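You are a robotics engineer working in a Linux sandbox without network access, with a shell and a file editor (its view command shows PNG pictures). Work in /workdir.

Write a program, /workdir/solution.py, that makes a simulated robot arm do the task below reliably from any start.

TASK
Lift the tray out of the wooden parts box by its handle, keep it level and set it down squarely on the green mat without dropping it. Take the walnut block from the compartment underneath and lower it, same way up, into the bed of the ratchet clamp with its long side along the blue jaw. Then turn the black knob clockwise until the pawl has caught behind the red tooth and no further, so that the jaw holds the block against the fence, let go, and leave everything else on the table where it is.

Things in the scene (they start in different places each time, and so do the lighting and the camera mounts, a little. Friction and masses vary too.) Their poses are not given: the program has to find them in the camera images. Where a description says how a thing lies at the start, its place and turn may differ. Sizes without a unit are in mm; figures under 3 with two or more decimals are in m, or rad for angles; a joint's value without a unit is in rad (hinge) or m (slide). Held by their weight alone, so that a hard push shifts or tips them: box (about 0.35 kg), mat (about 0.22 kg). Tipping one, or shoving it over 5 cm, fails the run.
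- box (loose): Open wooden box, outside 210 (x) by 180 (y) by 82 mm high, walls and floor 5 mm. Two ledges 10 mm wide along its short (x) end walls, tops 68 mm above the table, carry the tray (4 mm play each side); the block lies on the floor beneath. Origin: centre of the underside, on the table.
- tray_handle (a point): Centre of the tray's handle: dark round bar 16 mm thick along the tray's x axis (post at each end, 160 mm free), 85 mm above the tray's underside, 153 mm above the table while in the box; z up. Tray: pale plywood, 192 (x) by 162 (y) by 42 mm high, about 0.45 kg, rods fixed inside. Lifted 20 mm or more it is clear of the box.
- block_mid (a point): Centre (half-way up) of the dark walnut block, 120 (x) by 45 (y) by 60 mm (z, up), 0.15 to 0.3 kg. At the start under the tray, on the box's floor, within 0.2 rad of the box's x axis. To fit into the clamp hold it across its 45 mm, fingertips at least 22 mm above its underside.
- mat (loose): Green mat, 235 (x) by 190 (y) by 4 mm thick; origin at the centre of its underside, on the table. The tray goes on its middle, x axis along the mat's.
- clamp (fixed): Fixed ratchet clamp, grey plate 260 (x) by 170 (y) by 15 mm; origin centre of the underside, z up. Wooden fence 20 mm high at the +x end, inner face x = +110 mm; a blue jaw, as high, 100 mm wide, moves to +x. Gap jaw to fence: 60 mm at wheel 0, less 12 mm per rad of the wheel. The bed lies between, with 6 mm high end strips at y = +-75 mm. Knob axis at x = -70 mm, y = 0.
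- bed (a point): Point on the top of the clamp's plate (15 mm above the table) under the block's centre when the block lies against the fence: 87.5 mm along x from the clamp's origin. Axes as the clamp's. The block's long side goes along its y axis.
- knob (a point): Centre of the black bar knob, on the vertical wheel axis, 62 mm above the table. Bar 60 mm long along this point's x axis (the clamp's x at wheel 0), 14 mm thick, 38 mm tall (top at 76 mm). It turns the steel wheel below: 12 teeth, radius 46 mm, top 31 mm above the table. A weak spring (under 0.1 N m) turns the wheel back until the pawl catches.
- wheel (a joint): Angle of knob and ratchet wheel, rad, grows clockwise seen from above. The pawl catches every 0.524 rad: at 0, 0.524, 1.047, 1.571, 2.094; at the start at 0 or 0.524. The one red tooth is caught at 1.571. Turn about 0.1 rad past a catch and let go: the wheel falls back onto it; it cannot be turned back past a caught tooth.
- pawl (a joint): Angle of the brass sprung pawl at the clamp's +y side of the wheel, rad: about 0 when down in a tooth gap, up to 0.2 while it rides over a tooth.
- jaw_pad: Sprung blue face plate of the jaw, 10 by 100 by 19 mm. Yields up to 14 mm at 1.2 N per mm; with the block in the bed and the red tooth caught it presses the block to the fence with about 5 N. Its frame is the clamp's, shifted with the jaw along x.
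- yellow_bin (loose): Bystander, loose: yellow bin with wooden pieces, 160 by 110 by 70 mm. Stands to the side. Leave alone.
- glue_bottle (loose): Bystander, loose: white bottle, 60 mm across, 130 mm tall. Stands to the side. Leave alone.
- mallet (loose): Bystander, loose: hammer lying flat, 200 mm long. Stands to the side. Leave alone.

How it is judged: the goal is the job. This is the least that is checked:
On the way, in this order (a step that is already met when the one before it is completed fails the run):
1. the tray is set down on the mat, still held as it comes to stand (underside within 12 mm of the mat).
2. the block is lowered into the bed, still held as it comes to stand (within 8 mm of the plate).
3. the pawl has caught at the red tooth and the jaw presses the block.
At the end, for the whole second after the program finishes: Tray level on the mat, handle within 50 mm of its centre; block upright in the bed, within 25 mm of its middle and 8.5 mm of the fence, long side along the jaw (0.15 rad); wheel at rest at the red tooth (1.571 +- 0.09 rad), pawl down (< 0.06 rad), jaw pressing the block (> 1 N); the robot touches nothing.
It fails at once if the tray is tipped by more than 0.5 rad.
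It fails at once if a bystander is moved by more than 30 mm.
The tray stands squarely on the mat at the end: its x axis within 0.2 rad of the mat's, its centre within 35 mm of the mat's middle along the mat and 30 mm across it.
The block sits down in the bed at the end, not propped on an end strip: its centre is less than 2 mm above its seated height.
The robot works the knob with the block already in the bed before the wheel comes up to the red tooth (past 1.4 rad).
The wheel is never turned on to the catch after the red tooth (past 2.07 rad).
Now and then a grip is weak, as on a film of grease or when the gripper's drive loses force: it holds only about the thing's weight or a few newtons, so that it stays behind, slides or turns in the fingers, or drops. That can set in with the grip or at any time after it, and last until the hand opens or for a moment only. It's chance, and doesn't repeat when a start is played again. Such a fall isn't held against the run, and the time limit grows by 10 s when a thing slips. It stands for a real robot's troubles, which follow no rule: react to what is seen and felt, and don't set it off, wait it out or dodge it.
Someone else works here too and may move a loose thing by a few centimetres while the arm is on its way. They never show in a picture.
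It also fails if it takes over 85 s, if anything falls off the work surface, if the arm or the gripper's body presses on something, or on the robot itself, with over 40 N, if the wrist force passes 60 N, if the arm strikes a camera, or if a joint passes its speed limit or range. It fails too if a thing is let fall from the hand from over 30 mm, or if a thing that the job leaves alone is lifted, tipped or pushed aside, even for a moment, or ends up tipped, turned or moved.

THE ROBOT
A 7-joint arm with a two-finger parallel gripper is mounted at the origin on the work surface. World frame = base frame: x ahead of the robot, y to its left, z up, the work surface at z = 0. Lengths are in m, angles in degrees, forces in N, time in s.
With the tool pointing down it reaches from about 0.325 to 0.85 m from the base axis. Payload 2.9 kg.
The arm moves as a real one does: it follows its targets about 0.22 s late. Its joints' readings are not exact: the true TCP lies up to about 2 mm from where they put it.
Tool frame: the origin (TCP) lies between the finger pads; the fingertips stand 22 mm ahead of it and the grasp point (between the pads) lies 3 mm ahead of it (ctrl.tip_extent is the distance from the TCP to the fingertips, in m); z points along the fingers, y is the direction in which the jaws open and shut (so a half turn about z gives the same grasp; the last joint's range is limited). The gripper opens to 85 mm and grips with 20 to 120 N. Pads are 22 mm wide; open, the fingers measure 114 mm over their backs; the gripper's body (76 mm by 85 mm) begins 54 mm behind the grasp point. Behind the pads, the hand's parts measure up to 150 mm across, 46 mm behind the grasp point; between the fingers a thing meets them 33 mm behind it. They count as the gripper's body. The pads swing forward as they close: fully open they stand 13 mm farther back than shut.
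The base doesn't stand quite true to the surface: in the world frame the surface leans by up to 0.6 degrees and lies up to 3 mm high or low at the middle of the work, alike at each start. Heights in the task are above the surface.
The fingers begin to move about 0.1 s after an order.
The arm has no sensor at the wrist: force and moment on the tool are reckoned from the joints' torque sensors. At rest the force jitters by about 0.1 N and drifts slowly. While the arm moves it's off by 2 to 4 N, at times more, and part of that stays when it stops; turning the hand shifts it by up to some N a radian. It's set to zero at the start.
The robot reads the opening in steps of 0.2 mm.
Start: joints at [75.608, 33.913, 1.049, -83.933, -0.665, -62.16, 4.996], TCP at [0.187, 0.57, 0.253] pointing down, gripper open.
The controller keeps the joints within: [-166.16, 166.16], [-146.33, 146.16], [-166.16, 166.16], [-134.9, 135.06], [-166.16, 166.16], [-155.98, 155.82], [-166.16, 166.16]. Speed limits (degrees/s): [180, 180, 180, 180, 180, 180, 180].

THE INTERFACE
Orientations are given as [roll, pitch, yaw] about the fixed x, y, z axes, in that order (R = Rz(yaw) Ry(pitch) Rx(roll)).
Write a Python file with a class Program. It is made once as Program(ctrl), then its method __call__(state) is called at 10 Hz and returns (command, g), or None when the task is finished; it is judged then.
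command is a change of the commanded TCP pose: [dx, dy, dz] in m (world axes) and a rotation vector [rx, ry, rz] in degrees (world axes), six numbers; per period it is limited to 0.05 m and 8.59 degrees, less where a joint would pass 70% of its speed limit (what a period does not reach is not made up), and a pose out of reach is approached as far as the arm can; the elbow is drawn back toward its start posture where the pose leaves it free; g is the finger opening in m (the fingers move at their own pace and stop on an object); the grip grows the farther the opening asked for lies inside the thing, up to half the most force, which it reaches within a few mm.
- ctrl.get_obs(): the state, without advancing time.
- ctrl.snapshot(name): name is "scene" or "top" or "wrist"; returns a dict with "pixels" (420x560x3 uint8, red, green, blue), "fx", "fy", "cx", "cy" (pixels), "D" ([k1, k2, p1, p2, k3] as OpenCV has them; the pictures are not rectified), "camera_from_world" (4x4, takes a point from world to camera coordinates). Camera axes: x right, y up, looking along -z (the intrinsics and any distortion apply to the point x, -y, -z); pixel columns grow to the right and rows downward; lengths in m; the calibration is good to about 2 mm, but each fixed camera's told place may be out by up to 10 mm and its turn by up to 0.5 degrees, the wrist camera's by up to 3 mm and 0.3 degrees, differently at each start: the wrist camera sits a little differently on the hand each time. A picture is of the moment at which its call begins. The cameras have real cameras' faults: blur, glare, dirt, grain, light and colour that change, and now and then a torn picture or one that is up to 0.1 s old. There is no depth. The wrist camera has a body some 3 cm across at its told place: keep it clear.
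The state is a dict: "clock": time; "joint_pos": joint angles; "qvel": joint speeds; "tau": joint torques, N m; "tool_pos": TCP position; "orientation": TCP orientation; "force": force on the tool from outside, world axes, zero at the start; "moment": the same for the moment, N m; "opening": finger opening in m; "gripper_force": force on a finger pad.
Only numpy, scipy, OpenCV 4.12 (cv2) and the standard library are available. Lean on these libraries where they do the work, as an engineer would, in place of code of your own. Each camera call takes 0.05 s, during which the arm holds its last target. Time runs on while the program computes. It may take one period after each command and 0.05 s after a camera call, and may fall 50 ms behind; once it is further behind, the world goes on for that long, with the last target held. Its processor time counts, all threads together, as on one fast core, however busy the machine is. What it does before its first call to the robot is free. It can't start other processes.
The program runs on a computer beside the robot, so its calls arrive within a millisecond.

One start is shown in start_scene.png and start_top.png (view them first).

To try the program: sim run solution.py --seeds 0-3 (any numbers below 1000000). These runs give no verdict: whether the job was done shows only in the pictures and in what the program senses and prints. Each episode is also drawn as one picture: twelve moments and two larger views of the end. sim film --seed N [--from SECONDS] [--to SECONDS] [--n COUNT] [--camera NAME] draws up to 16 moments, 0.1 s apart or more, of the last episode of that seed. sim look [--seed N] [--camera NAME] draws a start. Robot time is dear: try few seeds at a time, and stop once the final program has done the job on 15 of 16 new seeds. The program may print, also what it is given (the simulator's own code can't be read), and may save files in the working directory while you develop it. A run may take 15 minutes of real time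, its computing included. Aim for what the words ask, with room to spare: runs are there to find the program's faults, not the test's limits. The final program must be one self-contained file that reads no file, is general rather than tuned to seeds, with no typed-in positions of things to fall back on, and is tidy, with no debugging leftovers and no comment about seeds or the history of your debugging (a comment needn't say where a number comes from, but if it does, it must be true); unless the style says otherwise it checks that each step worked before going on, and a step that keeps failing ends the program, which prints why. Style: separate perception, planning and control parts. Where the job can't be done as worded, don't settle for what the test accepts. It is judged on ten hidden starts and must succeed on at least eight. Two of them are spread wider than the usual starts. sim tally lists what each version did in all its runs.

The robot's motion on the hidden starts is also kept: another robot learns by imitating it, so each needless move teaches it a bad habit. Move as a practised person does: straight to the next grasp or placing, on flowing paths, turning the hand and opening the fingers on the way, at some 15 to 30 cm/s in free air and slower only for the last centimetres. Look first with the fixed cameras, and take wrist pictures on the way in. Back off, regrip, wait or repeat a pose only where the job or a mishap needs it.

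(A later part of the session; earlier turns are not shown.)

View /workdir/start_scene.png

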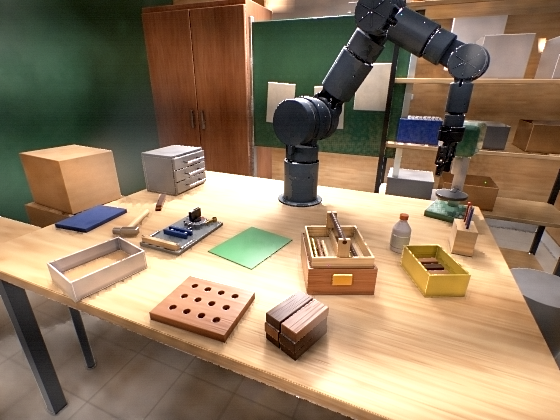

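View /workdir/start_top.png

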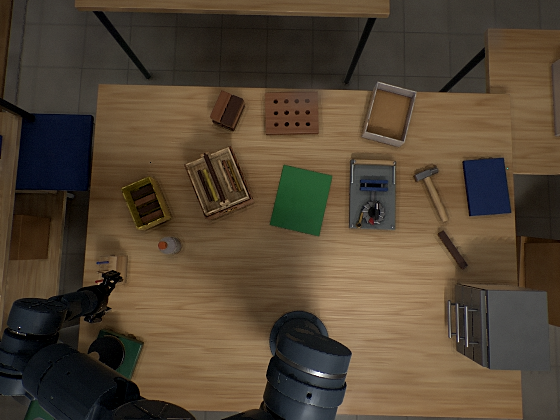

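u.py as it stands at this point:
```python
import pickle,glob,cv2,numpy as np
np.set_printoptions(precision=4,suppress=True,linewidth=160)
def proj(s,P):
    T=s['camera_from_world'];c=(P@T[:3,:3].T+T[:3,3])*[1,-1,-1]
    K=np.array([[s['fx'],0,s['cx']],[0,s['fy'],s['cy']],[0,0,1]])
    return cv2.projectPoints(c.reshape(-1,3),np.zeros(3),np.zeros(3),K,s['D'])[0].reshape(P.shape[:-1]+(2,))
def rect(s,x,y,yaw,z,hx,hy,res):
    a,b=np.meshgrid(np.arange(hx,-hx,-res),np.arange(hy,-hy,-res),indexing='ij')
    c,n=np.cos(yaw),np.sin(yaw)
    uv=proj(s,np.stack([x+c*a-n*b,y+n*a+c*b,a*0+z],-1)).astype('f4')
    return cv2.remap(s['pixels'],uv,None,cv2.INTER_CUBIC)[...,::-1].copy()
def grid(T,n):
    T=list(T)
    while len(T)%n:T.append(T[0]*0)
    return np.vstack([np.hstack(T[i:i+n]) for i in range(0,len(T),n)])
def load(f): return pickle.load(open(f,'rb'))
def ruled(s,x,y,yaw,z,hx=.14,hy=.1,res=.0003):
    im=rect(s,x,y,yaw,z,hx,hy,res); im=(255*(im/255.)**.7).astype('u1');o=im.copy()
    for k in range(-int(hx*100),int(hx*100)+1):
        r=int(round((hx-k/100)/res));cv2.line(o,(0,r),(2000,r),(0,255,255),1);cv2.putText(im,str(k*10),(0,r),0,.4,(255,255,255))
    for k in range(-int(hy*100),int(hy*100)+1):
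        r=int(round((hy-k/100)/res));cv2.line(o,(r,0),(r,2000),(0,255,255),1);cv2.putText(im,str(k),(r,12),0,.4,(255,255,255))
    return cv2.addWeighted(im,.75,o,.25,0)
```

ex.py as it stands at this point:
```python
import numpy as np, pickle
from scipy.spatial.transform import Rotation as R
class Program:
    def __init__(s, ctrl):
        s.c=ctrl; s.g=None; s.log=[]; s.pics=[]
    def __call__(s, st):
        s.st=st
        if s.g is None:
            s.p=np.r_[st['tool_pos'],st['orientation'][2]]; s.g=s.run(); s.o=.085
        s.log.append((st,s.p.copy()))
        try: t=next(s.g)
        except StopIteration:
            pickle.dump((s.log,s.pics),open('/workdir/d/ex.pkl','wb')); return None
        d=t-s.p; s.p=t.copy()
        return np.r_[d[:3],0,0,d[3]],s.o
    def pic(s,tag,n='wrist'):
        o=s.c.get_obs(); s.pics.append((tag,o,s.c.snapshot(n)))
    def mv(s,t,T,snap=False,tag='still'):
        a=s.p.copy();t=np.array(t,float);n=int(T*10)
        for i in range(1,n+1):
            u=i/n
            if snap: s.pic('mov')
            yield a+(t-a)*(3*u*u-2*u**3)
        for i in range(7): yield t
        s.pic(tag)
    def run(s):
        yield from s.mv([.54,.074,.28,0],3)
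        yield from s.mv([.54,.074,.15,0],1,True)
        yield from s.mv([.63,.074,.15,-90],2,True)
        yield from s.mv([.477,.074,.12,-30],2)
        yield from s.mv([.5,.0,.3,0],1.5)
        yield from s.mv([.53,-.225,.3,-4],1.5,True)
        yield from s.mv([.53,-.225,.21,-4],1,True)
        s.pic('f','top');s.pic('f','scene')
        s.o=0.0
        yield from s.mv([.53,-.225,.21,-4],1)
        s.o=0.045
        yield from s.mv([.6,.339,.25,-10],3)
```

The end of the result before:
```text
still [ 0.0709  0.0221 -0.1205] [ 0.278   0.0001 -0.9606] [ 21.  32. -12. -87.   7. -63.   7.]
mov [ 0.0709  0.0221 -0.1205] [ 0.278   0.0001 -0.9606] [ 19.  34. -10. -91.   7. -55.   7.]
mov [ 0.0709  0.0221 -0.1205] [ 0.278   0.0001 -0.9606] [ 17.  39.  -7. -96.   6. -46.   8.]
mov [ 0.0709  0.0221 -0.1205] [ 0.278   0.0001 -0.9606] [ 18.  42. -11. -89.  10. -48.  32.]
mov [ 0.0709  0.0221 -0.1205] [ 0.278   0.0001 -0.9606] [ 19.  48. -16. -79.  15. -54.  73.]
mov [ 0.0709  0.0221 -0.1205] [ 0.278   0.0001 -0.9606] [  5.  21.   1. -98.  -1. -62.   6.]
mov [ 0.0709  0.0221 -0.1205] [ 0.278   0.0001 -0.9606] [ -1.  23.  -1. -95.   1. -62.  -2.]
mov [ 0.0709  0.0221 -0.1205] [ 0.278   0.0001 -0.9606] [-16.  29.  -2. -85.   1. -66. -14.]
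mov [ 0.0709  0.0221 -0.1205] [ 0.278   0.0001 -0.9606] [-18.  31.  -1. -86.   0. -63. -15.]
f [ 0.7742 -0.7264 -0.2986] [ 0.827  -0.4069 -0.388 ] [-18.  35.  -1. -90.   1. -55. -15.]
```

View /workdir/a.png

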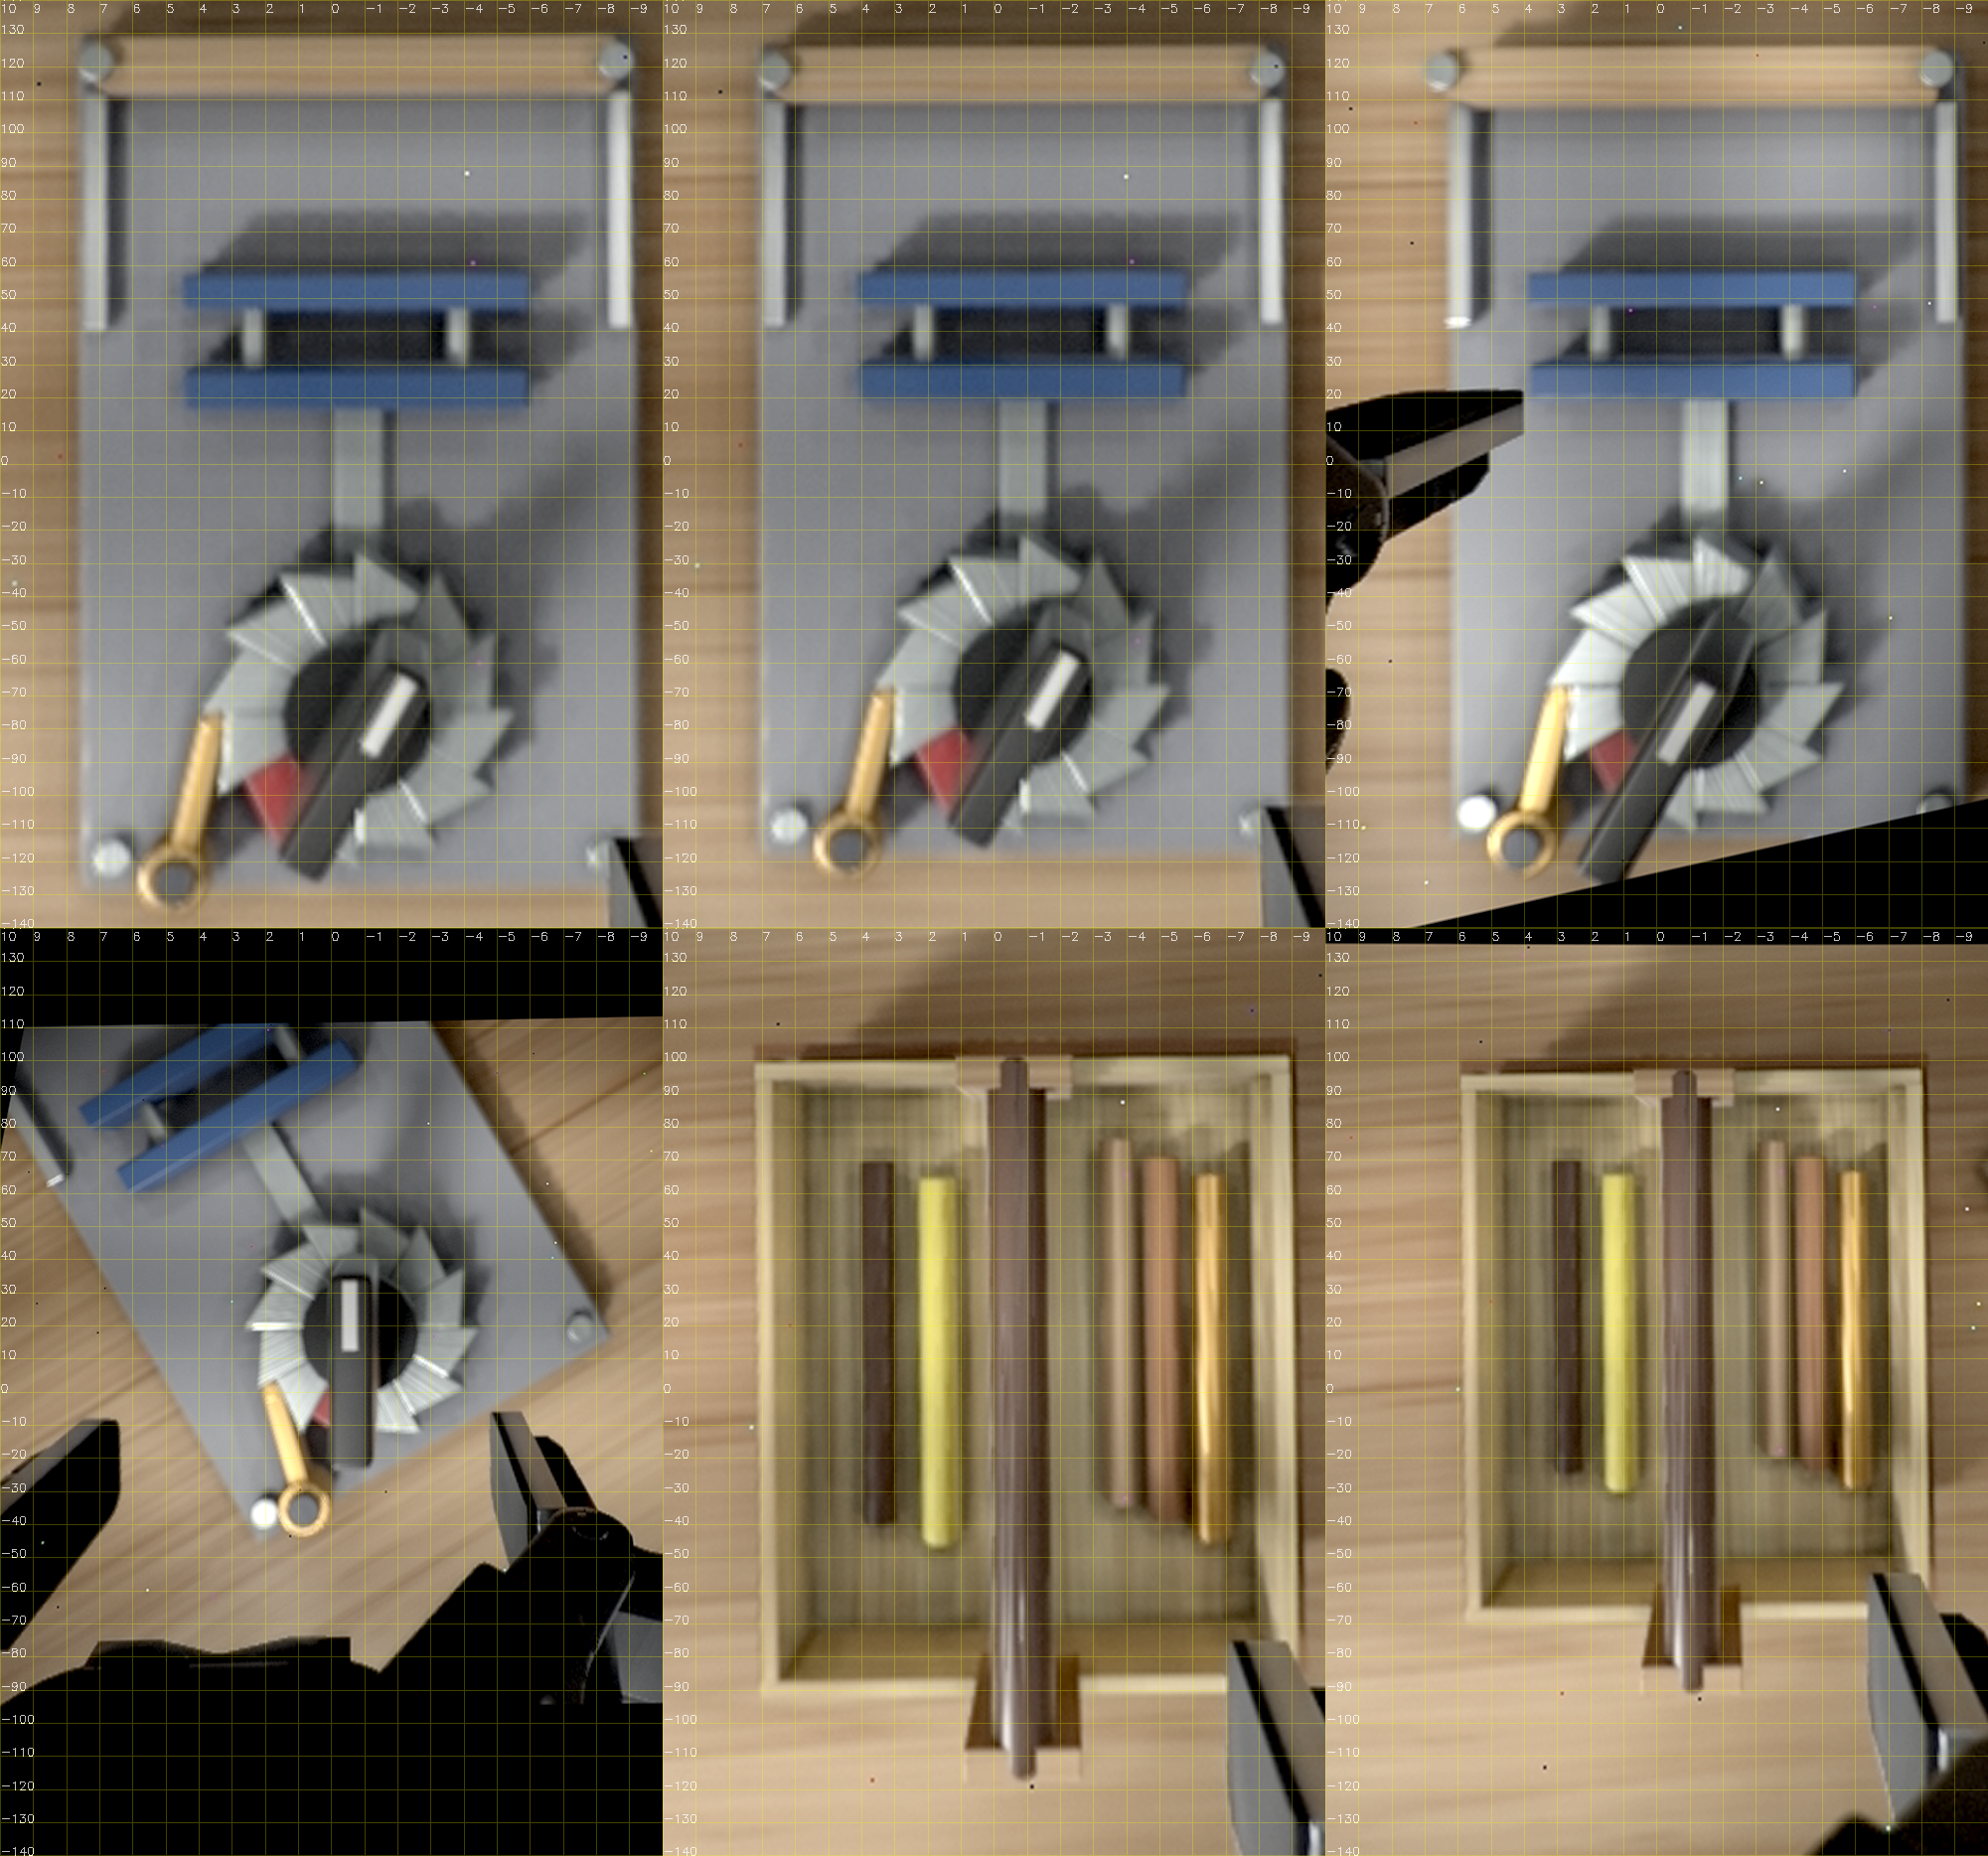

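```bash
cd /workdir; python3 - <<'E'
s=open('ex.py').read().split('    def run')[0].replace('ex.pkl','ex2.pkl')
s+='''    def run(s):
        yield from s.mv([.533,-.233,.26,-3.3],4)
        s.o=.05
        yield from s.mv([.533,-.233,.152,-3.3],1.2)
        s.o=0
        yield from s.mv([.533,-.233,.152,-3.3],.1)
        yield from s.mv([.533,-.233,.21,-3.3],1)
        yield from s.mv([.59,.2,.21,-10],2)
        s.pic('f','top');s.pic('f','scene')
        yield from s.mv([.605,.331,.13,-10],1.5)
        s.pic('f','top');s.pic('f','scene')
        f0=s.st['force'][2]
        while s.st['force'][2]<f0+8 and s.p[2]>.06: yield s.p-[0,0,.003,0]
        yield from s.mv(s.p,.1)
        s.o=.06
        yield from s.mv(s.p,.1)
        yield from s.mv([.605,.331,.2,-10],1)
        yield from s.mv([.533,-.13,.22,-3.3],2)
        yield from s.mv([.533,-.233,.19,-3.3],1)
        yield from s.mv([.533,-.233,.12,-3.3],1)
'''
open('ex2.py','w').write(s)
E
sim run ex2.py --seeds 12; python3 -c "
from u import *
log,pics=load('d/ex2.pkl')
S=[p[2]['pixels'][...,::-1] for p in pics if p[0] in('still','f')]
cv2.imwrite('a.png',grid(S[2:10]+S[12:],3))
for st,p in log[66:100]+log[138:185]: print(round(st['clock'],3),p[:3],st['tool_pos'],st['force'].round(1),st['moment'].round(2),round(st['opening'],4),round(st['gripper_force'],1))
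"
```

View /workdir/a.png

```text
seed 12: ran (27.2 s)
  peaks (forces smoothed over 0.04 s; joint_speed as a share of its limit): {'wrist_N': 51.77, 'joint_speed': 0.25}
seed 12 drawn, picture: /workdir/pics/film_30_12.png
1 run
6.65 [ 0.533 -0.233  0.152] [ 0.5337 -0.2332  0.1506] [-0.9  0.2  1.6] [ 0.23 -0.32  0.17] 0.0501 0.0
6.8 [ 0.533 -0.233  0.152] [ 0.5333 -0.2332  0.1498] [0.  1.1 2.3] [ 0.17 -0.19  0.09] 0.0501 0.0
6.9 [ 0.533 -0.233  0.152] [ 0.5332 -0.2331  0.1494] [-0.3  1.6  1.5] [-0.08 -0.21  0.18] 0.0368 0.0
7.0 [ 0.533 -0.233  0.152] [ 0.5331 -0.233   0.1493] [1.3 2.6 1.6] [-0.23  0.18 -0.04] 0.0217 0.0
7.1 [ 0.533 -0.233  0.152] [ 0.5334 -0.2331  0.1505] [-0.4  1.9 -2.9] [-0.26 -0.11  0.18] 0.0143 58.4
7.2 [ 0.533 -0.233  0.152] [ 0.5338 -0.233   0.1514] [-1.5  1.9 -4. ] [-0.46 -0.31  0.4 ] 0.0143 58.4
7.3 [ 0.533 -0.233  0.152] [ 0.5341 -0.2333  0.152 ] [-2.7  2.  -3.2] [-0.31 -0.67  0.63] 0.0143 58.4
7.4 [ 0.533 -0.233  0.152] [ 0.5342 -0.2333  0.1522] [-2.6  1.6 -3. ] [-0.18 -0.63  0.55] 0.0143 58.4
7.5 [ 0.533 -0.233  0.152] [ 0.5342 -0.2333  0.1522] [-2.7  1.3 -3. ] [-0.1  -0.67  0.55] 0.0143 58.4
7.65 [ 0.533  -0.233   0.1536] [ 0.5342 -0.2334  0.1523] [-2.6  1.1 -3.1] [-0.06 -0.63  0.51] 0.0143 58.4
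7.75 [ 0.533 -0.233  0.158] [ 0.5345 -0.2335  0.1528] [-2.7  1.5 -4.1] [-0.28 -0.54  0.52] 0.0143 58.4
7.85 [ 0.533  -0.233   0.1645] [ 0.5353 -0.2338  0.1546] [-1.6  1.3 -4. ] [-0.2  -0.33  0.34] 0.0143 58.4
7.95 [ 0.533  -0.233   0.1724] [ 0.536  -0.2342  0.1584] [-0.9  1.9 -4.6] [-0.62 -0.49  0.48] 0.0143 58.4
8.05 [ 0.533 -0.233  0.181] [ 0.5321 -0.2328  0.1637] [-2.2  1.7 -4.1] [-0.28 -0.28  0.41] 0.0143 58.4
8.15 [ 0.533  -0.233   0.1896] [ 0.5311 -0.2324  0.171 ] [-3.   1.  -5.2] [-0.3  -0.38  0.47] 0.0143 58.4
8.25 [ 0.533  -0.233   0.1975] [ 0.5334 -0.2332  0.1806] [-2.4  0.8 -3.5] [-0.15 -0.71  0.56] 0.0143 58.4
8.35 [ 0.533 -0.233  0.204] [ 0.534  -0.2334  0.1893] [-2.5  2.2 -5.9] [-0.86 -0.42  0.61] 0.0143 58.4
8.45 [ 0.533  -0.233   0.2084] [ 0.5342 -0.2334  0.1969] [-1.6  1.6 -5. ] [-0.52 -0.27  0.4 ] 0.0143 58.4
8.55 [ 0.533 -0.233  0.21 ] [ 0.5343 -0.2335  0.2031] [-2.2  3.3 -3.9] [-0.75 -0.45  0.6 ] 0.0143 58.4
8.65 [ 0.533 -0.233  0.21 ] [ 0.5344 -0.2335  0.2072] [-1.3  2.2 -3.8] [-0.51 -0.28  0.4 ] 0.0143 58.4
8.75 [ 0.533 -0.233  0.21 ] [ 0.5343 -0.2334  0.209 ] [-1.3  2.5 -4.2] [-0.59 -0.28  0.42] 0.0143 58.4
8.85 [ 0.533 -0.233  0.21 ] [ 0.5341 -0.2333  0.2095] [-2.7  1.8 -4.2] [-0.43 -0.58  0.6 ] 0.0143 58.4
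8.95 [ 0.533 -0.233  0.21 ] [ 0.5342 -0.2333  0.2097] [-2.4  2.6 -4.1] [-0.59 -0.52  0.6 ] 0.0143 58.4
9.05 [ 0.533 -0.233  0.21 ] [ 0.5344 -0.2334  0.21  ] [-2.6  2.9 -3.4] [-0.5  -0.63  0.66] 0.0143 58.4
9.15 [ 0.533 -0.233  0.21 ] [ 0.5347 -0.2335  0.2104] [-1.5  2.7 -2.5] [-0.35 -0.44  0.47] 0.0143 58.4
9.25 [ 0.533 -0.233  0.21 ] [ 0.5349 -0.2336  0.2107] [-0.8  1.  -2.5] [ 0.02 -0.26  0.2 ] 0.0143 58.4
9.4 [ 0.5334 -0.2299  0.21  ] [ 0.5353 -0.2337  0.211 ] [-1.5  1.1 -3. ] [-0.09 -0.4   0.34] 0.0143 58.4
9.5 [ 0.5346 -0.2209  0.21  ] [ 0.5356 -0.2334  0.2113] [-1.3  0.1 -2.9] [ 0.23 -0.39  0.23] 0.0143 58.4
9.6 [ 0.5365 -0.2067  0.21  ] [ 0.5359 -0.233   0.2123] [-1.5 -0.4 -3.8] [-0.68 -0.34  0.4 ] 0.0143 58.5
9.7 [ 0.5389 -0.188   0.21  ] [ 0.5357 -0.2224  0.2118] [-1.8  0.1 -4.4] [-0.3  -0.41  0.4 ] 0.0143 58.5
9.8 [ 0.5419 -0.1653  0.21  ] [ 0.536  -0.2058  0.2109] [-3.2  0.9 -2.8] [-0.12 -0.42  0.47] 0.0143 58.5
9.9 [ 0.5453 -0.1395  0.21  ] [ 0.5403 -0.1859  0.2107] [-0.7  0.2 -3. ] [-0.01 -0.38  0.21] 0.0143 58.5
10.0 [ 0.5491 -0.111   0.21  ] [ 0.5439 -0.1632  0.2109] [-0.9  2.1 -3.6] [-0.47 -0.27  0.35] 0.0143 58.5
10.1 [ 0.5531 -0.0806  0.21  ] [ 0.5474 -0.1385  0.2111] [-0.8  1.  -5. ] [-0.56 -0.07  0.24] 0.0143 58.5
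14.15 [0.605 0.331 0.13 ] [0.6066 0.3307 0.1311] [-1.2  1.6 -2.3] [-0.04 -0.44  0.35] 0.0143 58.5
14.25 [0.605 0.331 0.13 ] [0.6066 0.3311 0.1311] [-1.6  1.4 -3.2] [-0.16 -0.45  0.39] 0.0143 58.5
14.35 [0.605 0.331 0.13 ] [0.6065 0.3314 0.131 ] [-1.3  1.6 -2.9] [-0.16 -0.39  0.35] 0.0143 58.5
14.6 [0.605 0.331 0.127] [0.6064 0.332  0.1309] [-1.7  1.  -3.2] [-0.07 -0.48  0.37] 0.0143 58.5
14.7 [0.605 0.331 0.124] [0.6064 0.332  0.1305] [-0.8  0.9 -3. ] [-0.06 -0.31  0.24] 0.0143 58.5
14.8 [0.605 0.331 0.121] [0.6071 0.3327 0.128 ] [-0.5  1.1 -2.8] [ 0.04 -0.27  0.17] 0.0143 58.5
14.9 [0.605 0.331 0.118] [0.6078 0.3334 0.1256] [-1.7  1.5 -3.5] [-0.24 -0.41  0.42] 0.0143 58.5
15.0 [0.605 0.331 0.115] [0.608  0.3335 0.1229] [-1.5  1.8 -3.1] [-0.27 -0.52  0.46] 0.0143 58.5
15.1 [0.605 0.331 0.112] [0.6066 0.3329 0.1191] [-1.2  0.5 -5.3] [-0.3  -0.12  0.23] 0.0143 58.5
15.2 [0.605 0.331 0.109] [0.6059 0.3327 0.1158] [-2.1  1.1 -4. ] [-0.24 -0.46  0.43] 0.0143 58.5
15.3 [0.605 0.331 0.106] [0.606  0.3323 0.1128] [-1.7  1.  -2.9] [ 0.09 -0.47  0.33] 0.0143 58.5
15.4 [0.605 0.331 0.103] [0.6064 0.3311 0.1097] [-0.6  3.7 -4. ] [-0.86 -0.2   0.5 ] 0.0143 58.5
15.5 [0.605 0.331 0.1  ] [0.6065 0.3307 0.1067] [-0.8  3.6 -2.7] [-0.55 -0.31  0.46] 0.0143 58.5
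15.6 [0.605 0.331 0.097] [0.6065 0.3304 0.1037] [-1.9  4.1 -2.8] [-0.71 -0.54  0.7 ] 0.0143 58.5
15.7 [0.605 0.331 0.094] [0.6065 0.3303 0.1007] [-1.9  2.3 -2.3] [-0.25 -0.59  0.54] 0.0143 58.5
15.8 [0.605 0.331 0.091] [0.6064 0.3307 0.0976] [-1.4  1.6 -3.9] [-0.32 -0.37  0.4 ] 0.0143 58.5
15.9 [0.605 0.331 0.088] [0.6061 0.3311 0.0945] [-2.9  2.4 -5.5] [-0.69 -0.47  0.66] 0.0143 58.5
16.0 [0.605 0.331 0.085] [0.6063 0.3308 0.0915] [-1.9  2.3 -3.3] [-0.45 -0.53  0.55] 0.0143 58.5
16.1 [0.605 0.331 0.082] [0.6062 0.331  0.0885] [-2.7  1.3 -1.4] [ 0.2  -0.83  0.53] 0.0143 58.5
16.2 [0.605 0.331 0.079] [0.6068 0.331  0.0874] [-7.   0.6 21.4] [-0.03  0.91  0.2 ] 0.0143 60.9
16.3 [0.605 0.331 0.079] [0.608  0.3312 0.0873] [-9.2 -0.1 38.2] [-0.38  2.    0.04] 0.0143 62.7
16.4 [0.605 0.331 0.079] [0.6088 0.3313 0.0872] [-13.7  -0.7  48.2] [-0.51  1.9   0.4 ] 0.0143 63.7
16.5 [0.605 0.331 0.079] [0.6092 0.3313 0.0872] [-14.3   0.   50.5] [-0.8   2.03  0.5 ] 0.0143 63.9
16.6 [0.605 0.331 0.079] [0.6094 0.3314 0.0872] [-14.4  -0.8  50.5] [-0.74  2.09  0.44] 0.0143 64.0
16.7 [0.605 0.331 0.079] [0.6095 0.3314 0.0872] [-14.5  -0.5  51.3] [-0.63  2.02  0.46] 0.0143 64.0
16.8 [0.605 0.331 0.079] [0.6096 0.3314 0.0872] [-14.1  -0.   51.2] [-0.67  2.08  0.43] 0.0143 64.0
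16.9 [0.605 0.331 0.079] [0.6097 0.3314 0.0872] [-14.2  -0.   51.2] [-0.6   2.06  0.44] 0.0143 63.9
17.0 [0.605 0.331 0.079] [0.6097 0.3314 0.0872] [-14.2   0.   50.5] [-0.61  2.06  0.44] 0.0143 63.9
17.15 [0.605 0.331 0.079] [0.6098 0.3314 0.0872] [-14.3  -0.2  50. ] [-0.54  2.05  0.44] 0.0143 63.9
17.25 [0.605 0.331 0.079] [0.607  0.3309 0.0803] [-3.3  1.7 -2.5] [-0.53 -0.36  0.54] 0.0275 0.0
17.35 [0.605 0.331 0.079] [0.607  0.3307 0.0798] [-1.6  2.4  0.2] [-0.53 -0.46  0.54] 0.0425 0.0
17.45 [0.605 0.331 0.079] [0.6066 0.3302 0.079 ] [-2.3  2.   0.1] [-0.37 -0.53  0.54] 0.0573 0.0
17.55 [0.605 0.331 0.079] [0.607  0.3303 0.0795] [-0.5  1.4 -0.1] [-0.33 -0.17  0.25] 0.06 0.0
17.65 [0.605 0.331 0.079] [0.6067 0.3302 0.0791] [-1.   1.4  0.8] [-0.14 -0.29  0.29] 0.06 0.0
17.75 [0.605 0.331 0.079] [0.6068 0.3304 0.0793] [-1.9  0.9  0.4] [-0.2  -0.45  0.4 ] 0.06 0.0
17.85 [0.605 0.331 0.079] [0.6063 0.3312 0.079 ] [-2.5  1.8 -0. ] [-0.36 -0.54  0.55] 0.06 0.0
18.0 [0.605  0.331  0.0824] [0.6064 0.3311 0.079 ] [-2.1  1.2  0.7] [-0.18 -0.57  0.48] 0.06 0.0
18.1 [0.605  0.331  0.0916] [0.6065 0.3313 0.0792] [-2.6  2.3  0.4] [-0.4  -0.63  0.62] 0.06 0.0
18.2 [0.605  0.331  0.1051] [0.606  0.3308 0.0792] [-2.6  3.2 -0.4] [-0.53 -0.87  0.82] 0.06 0.0
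18.3 [0.605  0.331  0.1216] [0.6022 0.3287 0.0847] [-0.8  2.4  0.3] [-0.21 -0.33  0.35] 0.06 0.0
18.4 [0.605  0.331  0.1395] [0.6018 0.3273 0.0997] [-2.6  1.2 -1.5] [-0.51 -0.34  0.5 ] 0.06 0.0
18.5 [0.605  0.331  0.1574] [0.6047 0.3284 0.1198] [-2.7  2.1 -0.9] [-0.56 -0.56  0.65] 0.06 0.0
18.6 [0.605  0.331  0.1739] [0.607  0.3295 0.14  ] [-0.9  2.6 -1.1] [-0.81 -0.09  0.41] 0.06 0.0
18.7 [0.605  0.331  0.1874] [0.6073 0.3296 0.1575] [0.2 2.  2. ] [-0.19 -0.15  0.18] 0.06 0.0
18.8 [0.605  0.331  0.1966] [0.6074 0.3295 0.1731] [-0.7  2.9  0.5] [-0.61 -0.18  0.39] 0.06 0.0
18.9 [0.605 0.331 0.2  ] [0.6075 0.3299 0.1858] [-1.8  1.1  0.6] [-0.22 -0.39  0.38] 0.06 0.0
19.0 [0.605 0.331 0.2  ] [0.6071 0.3304 0.194 ] [-0.3  1.5 -0.5] [-0.51  0.02  0.2 ] 0.06 0.0
```

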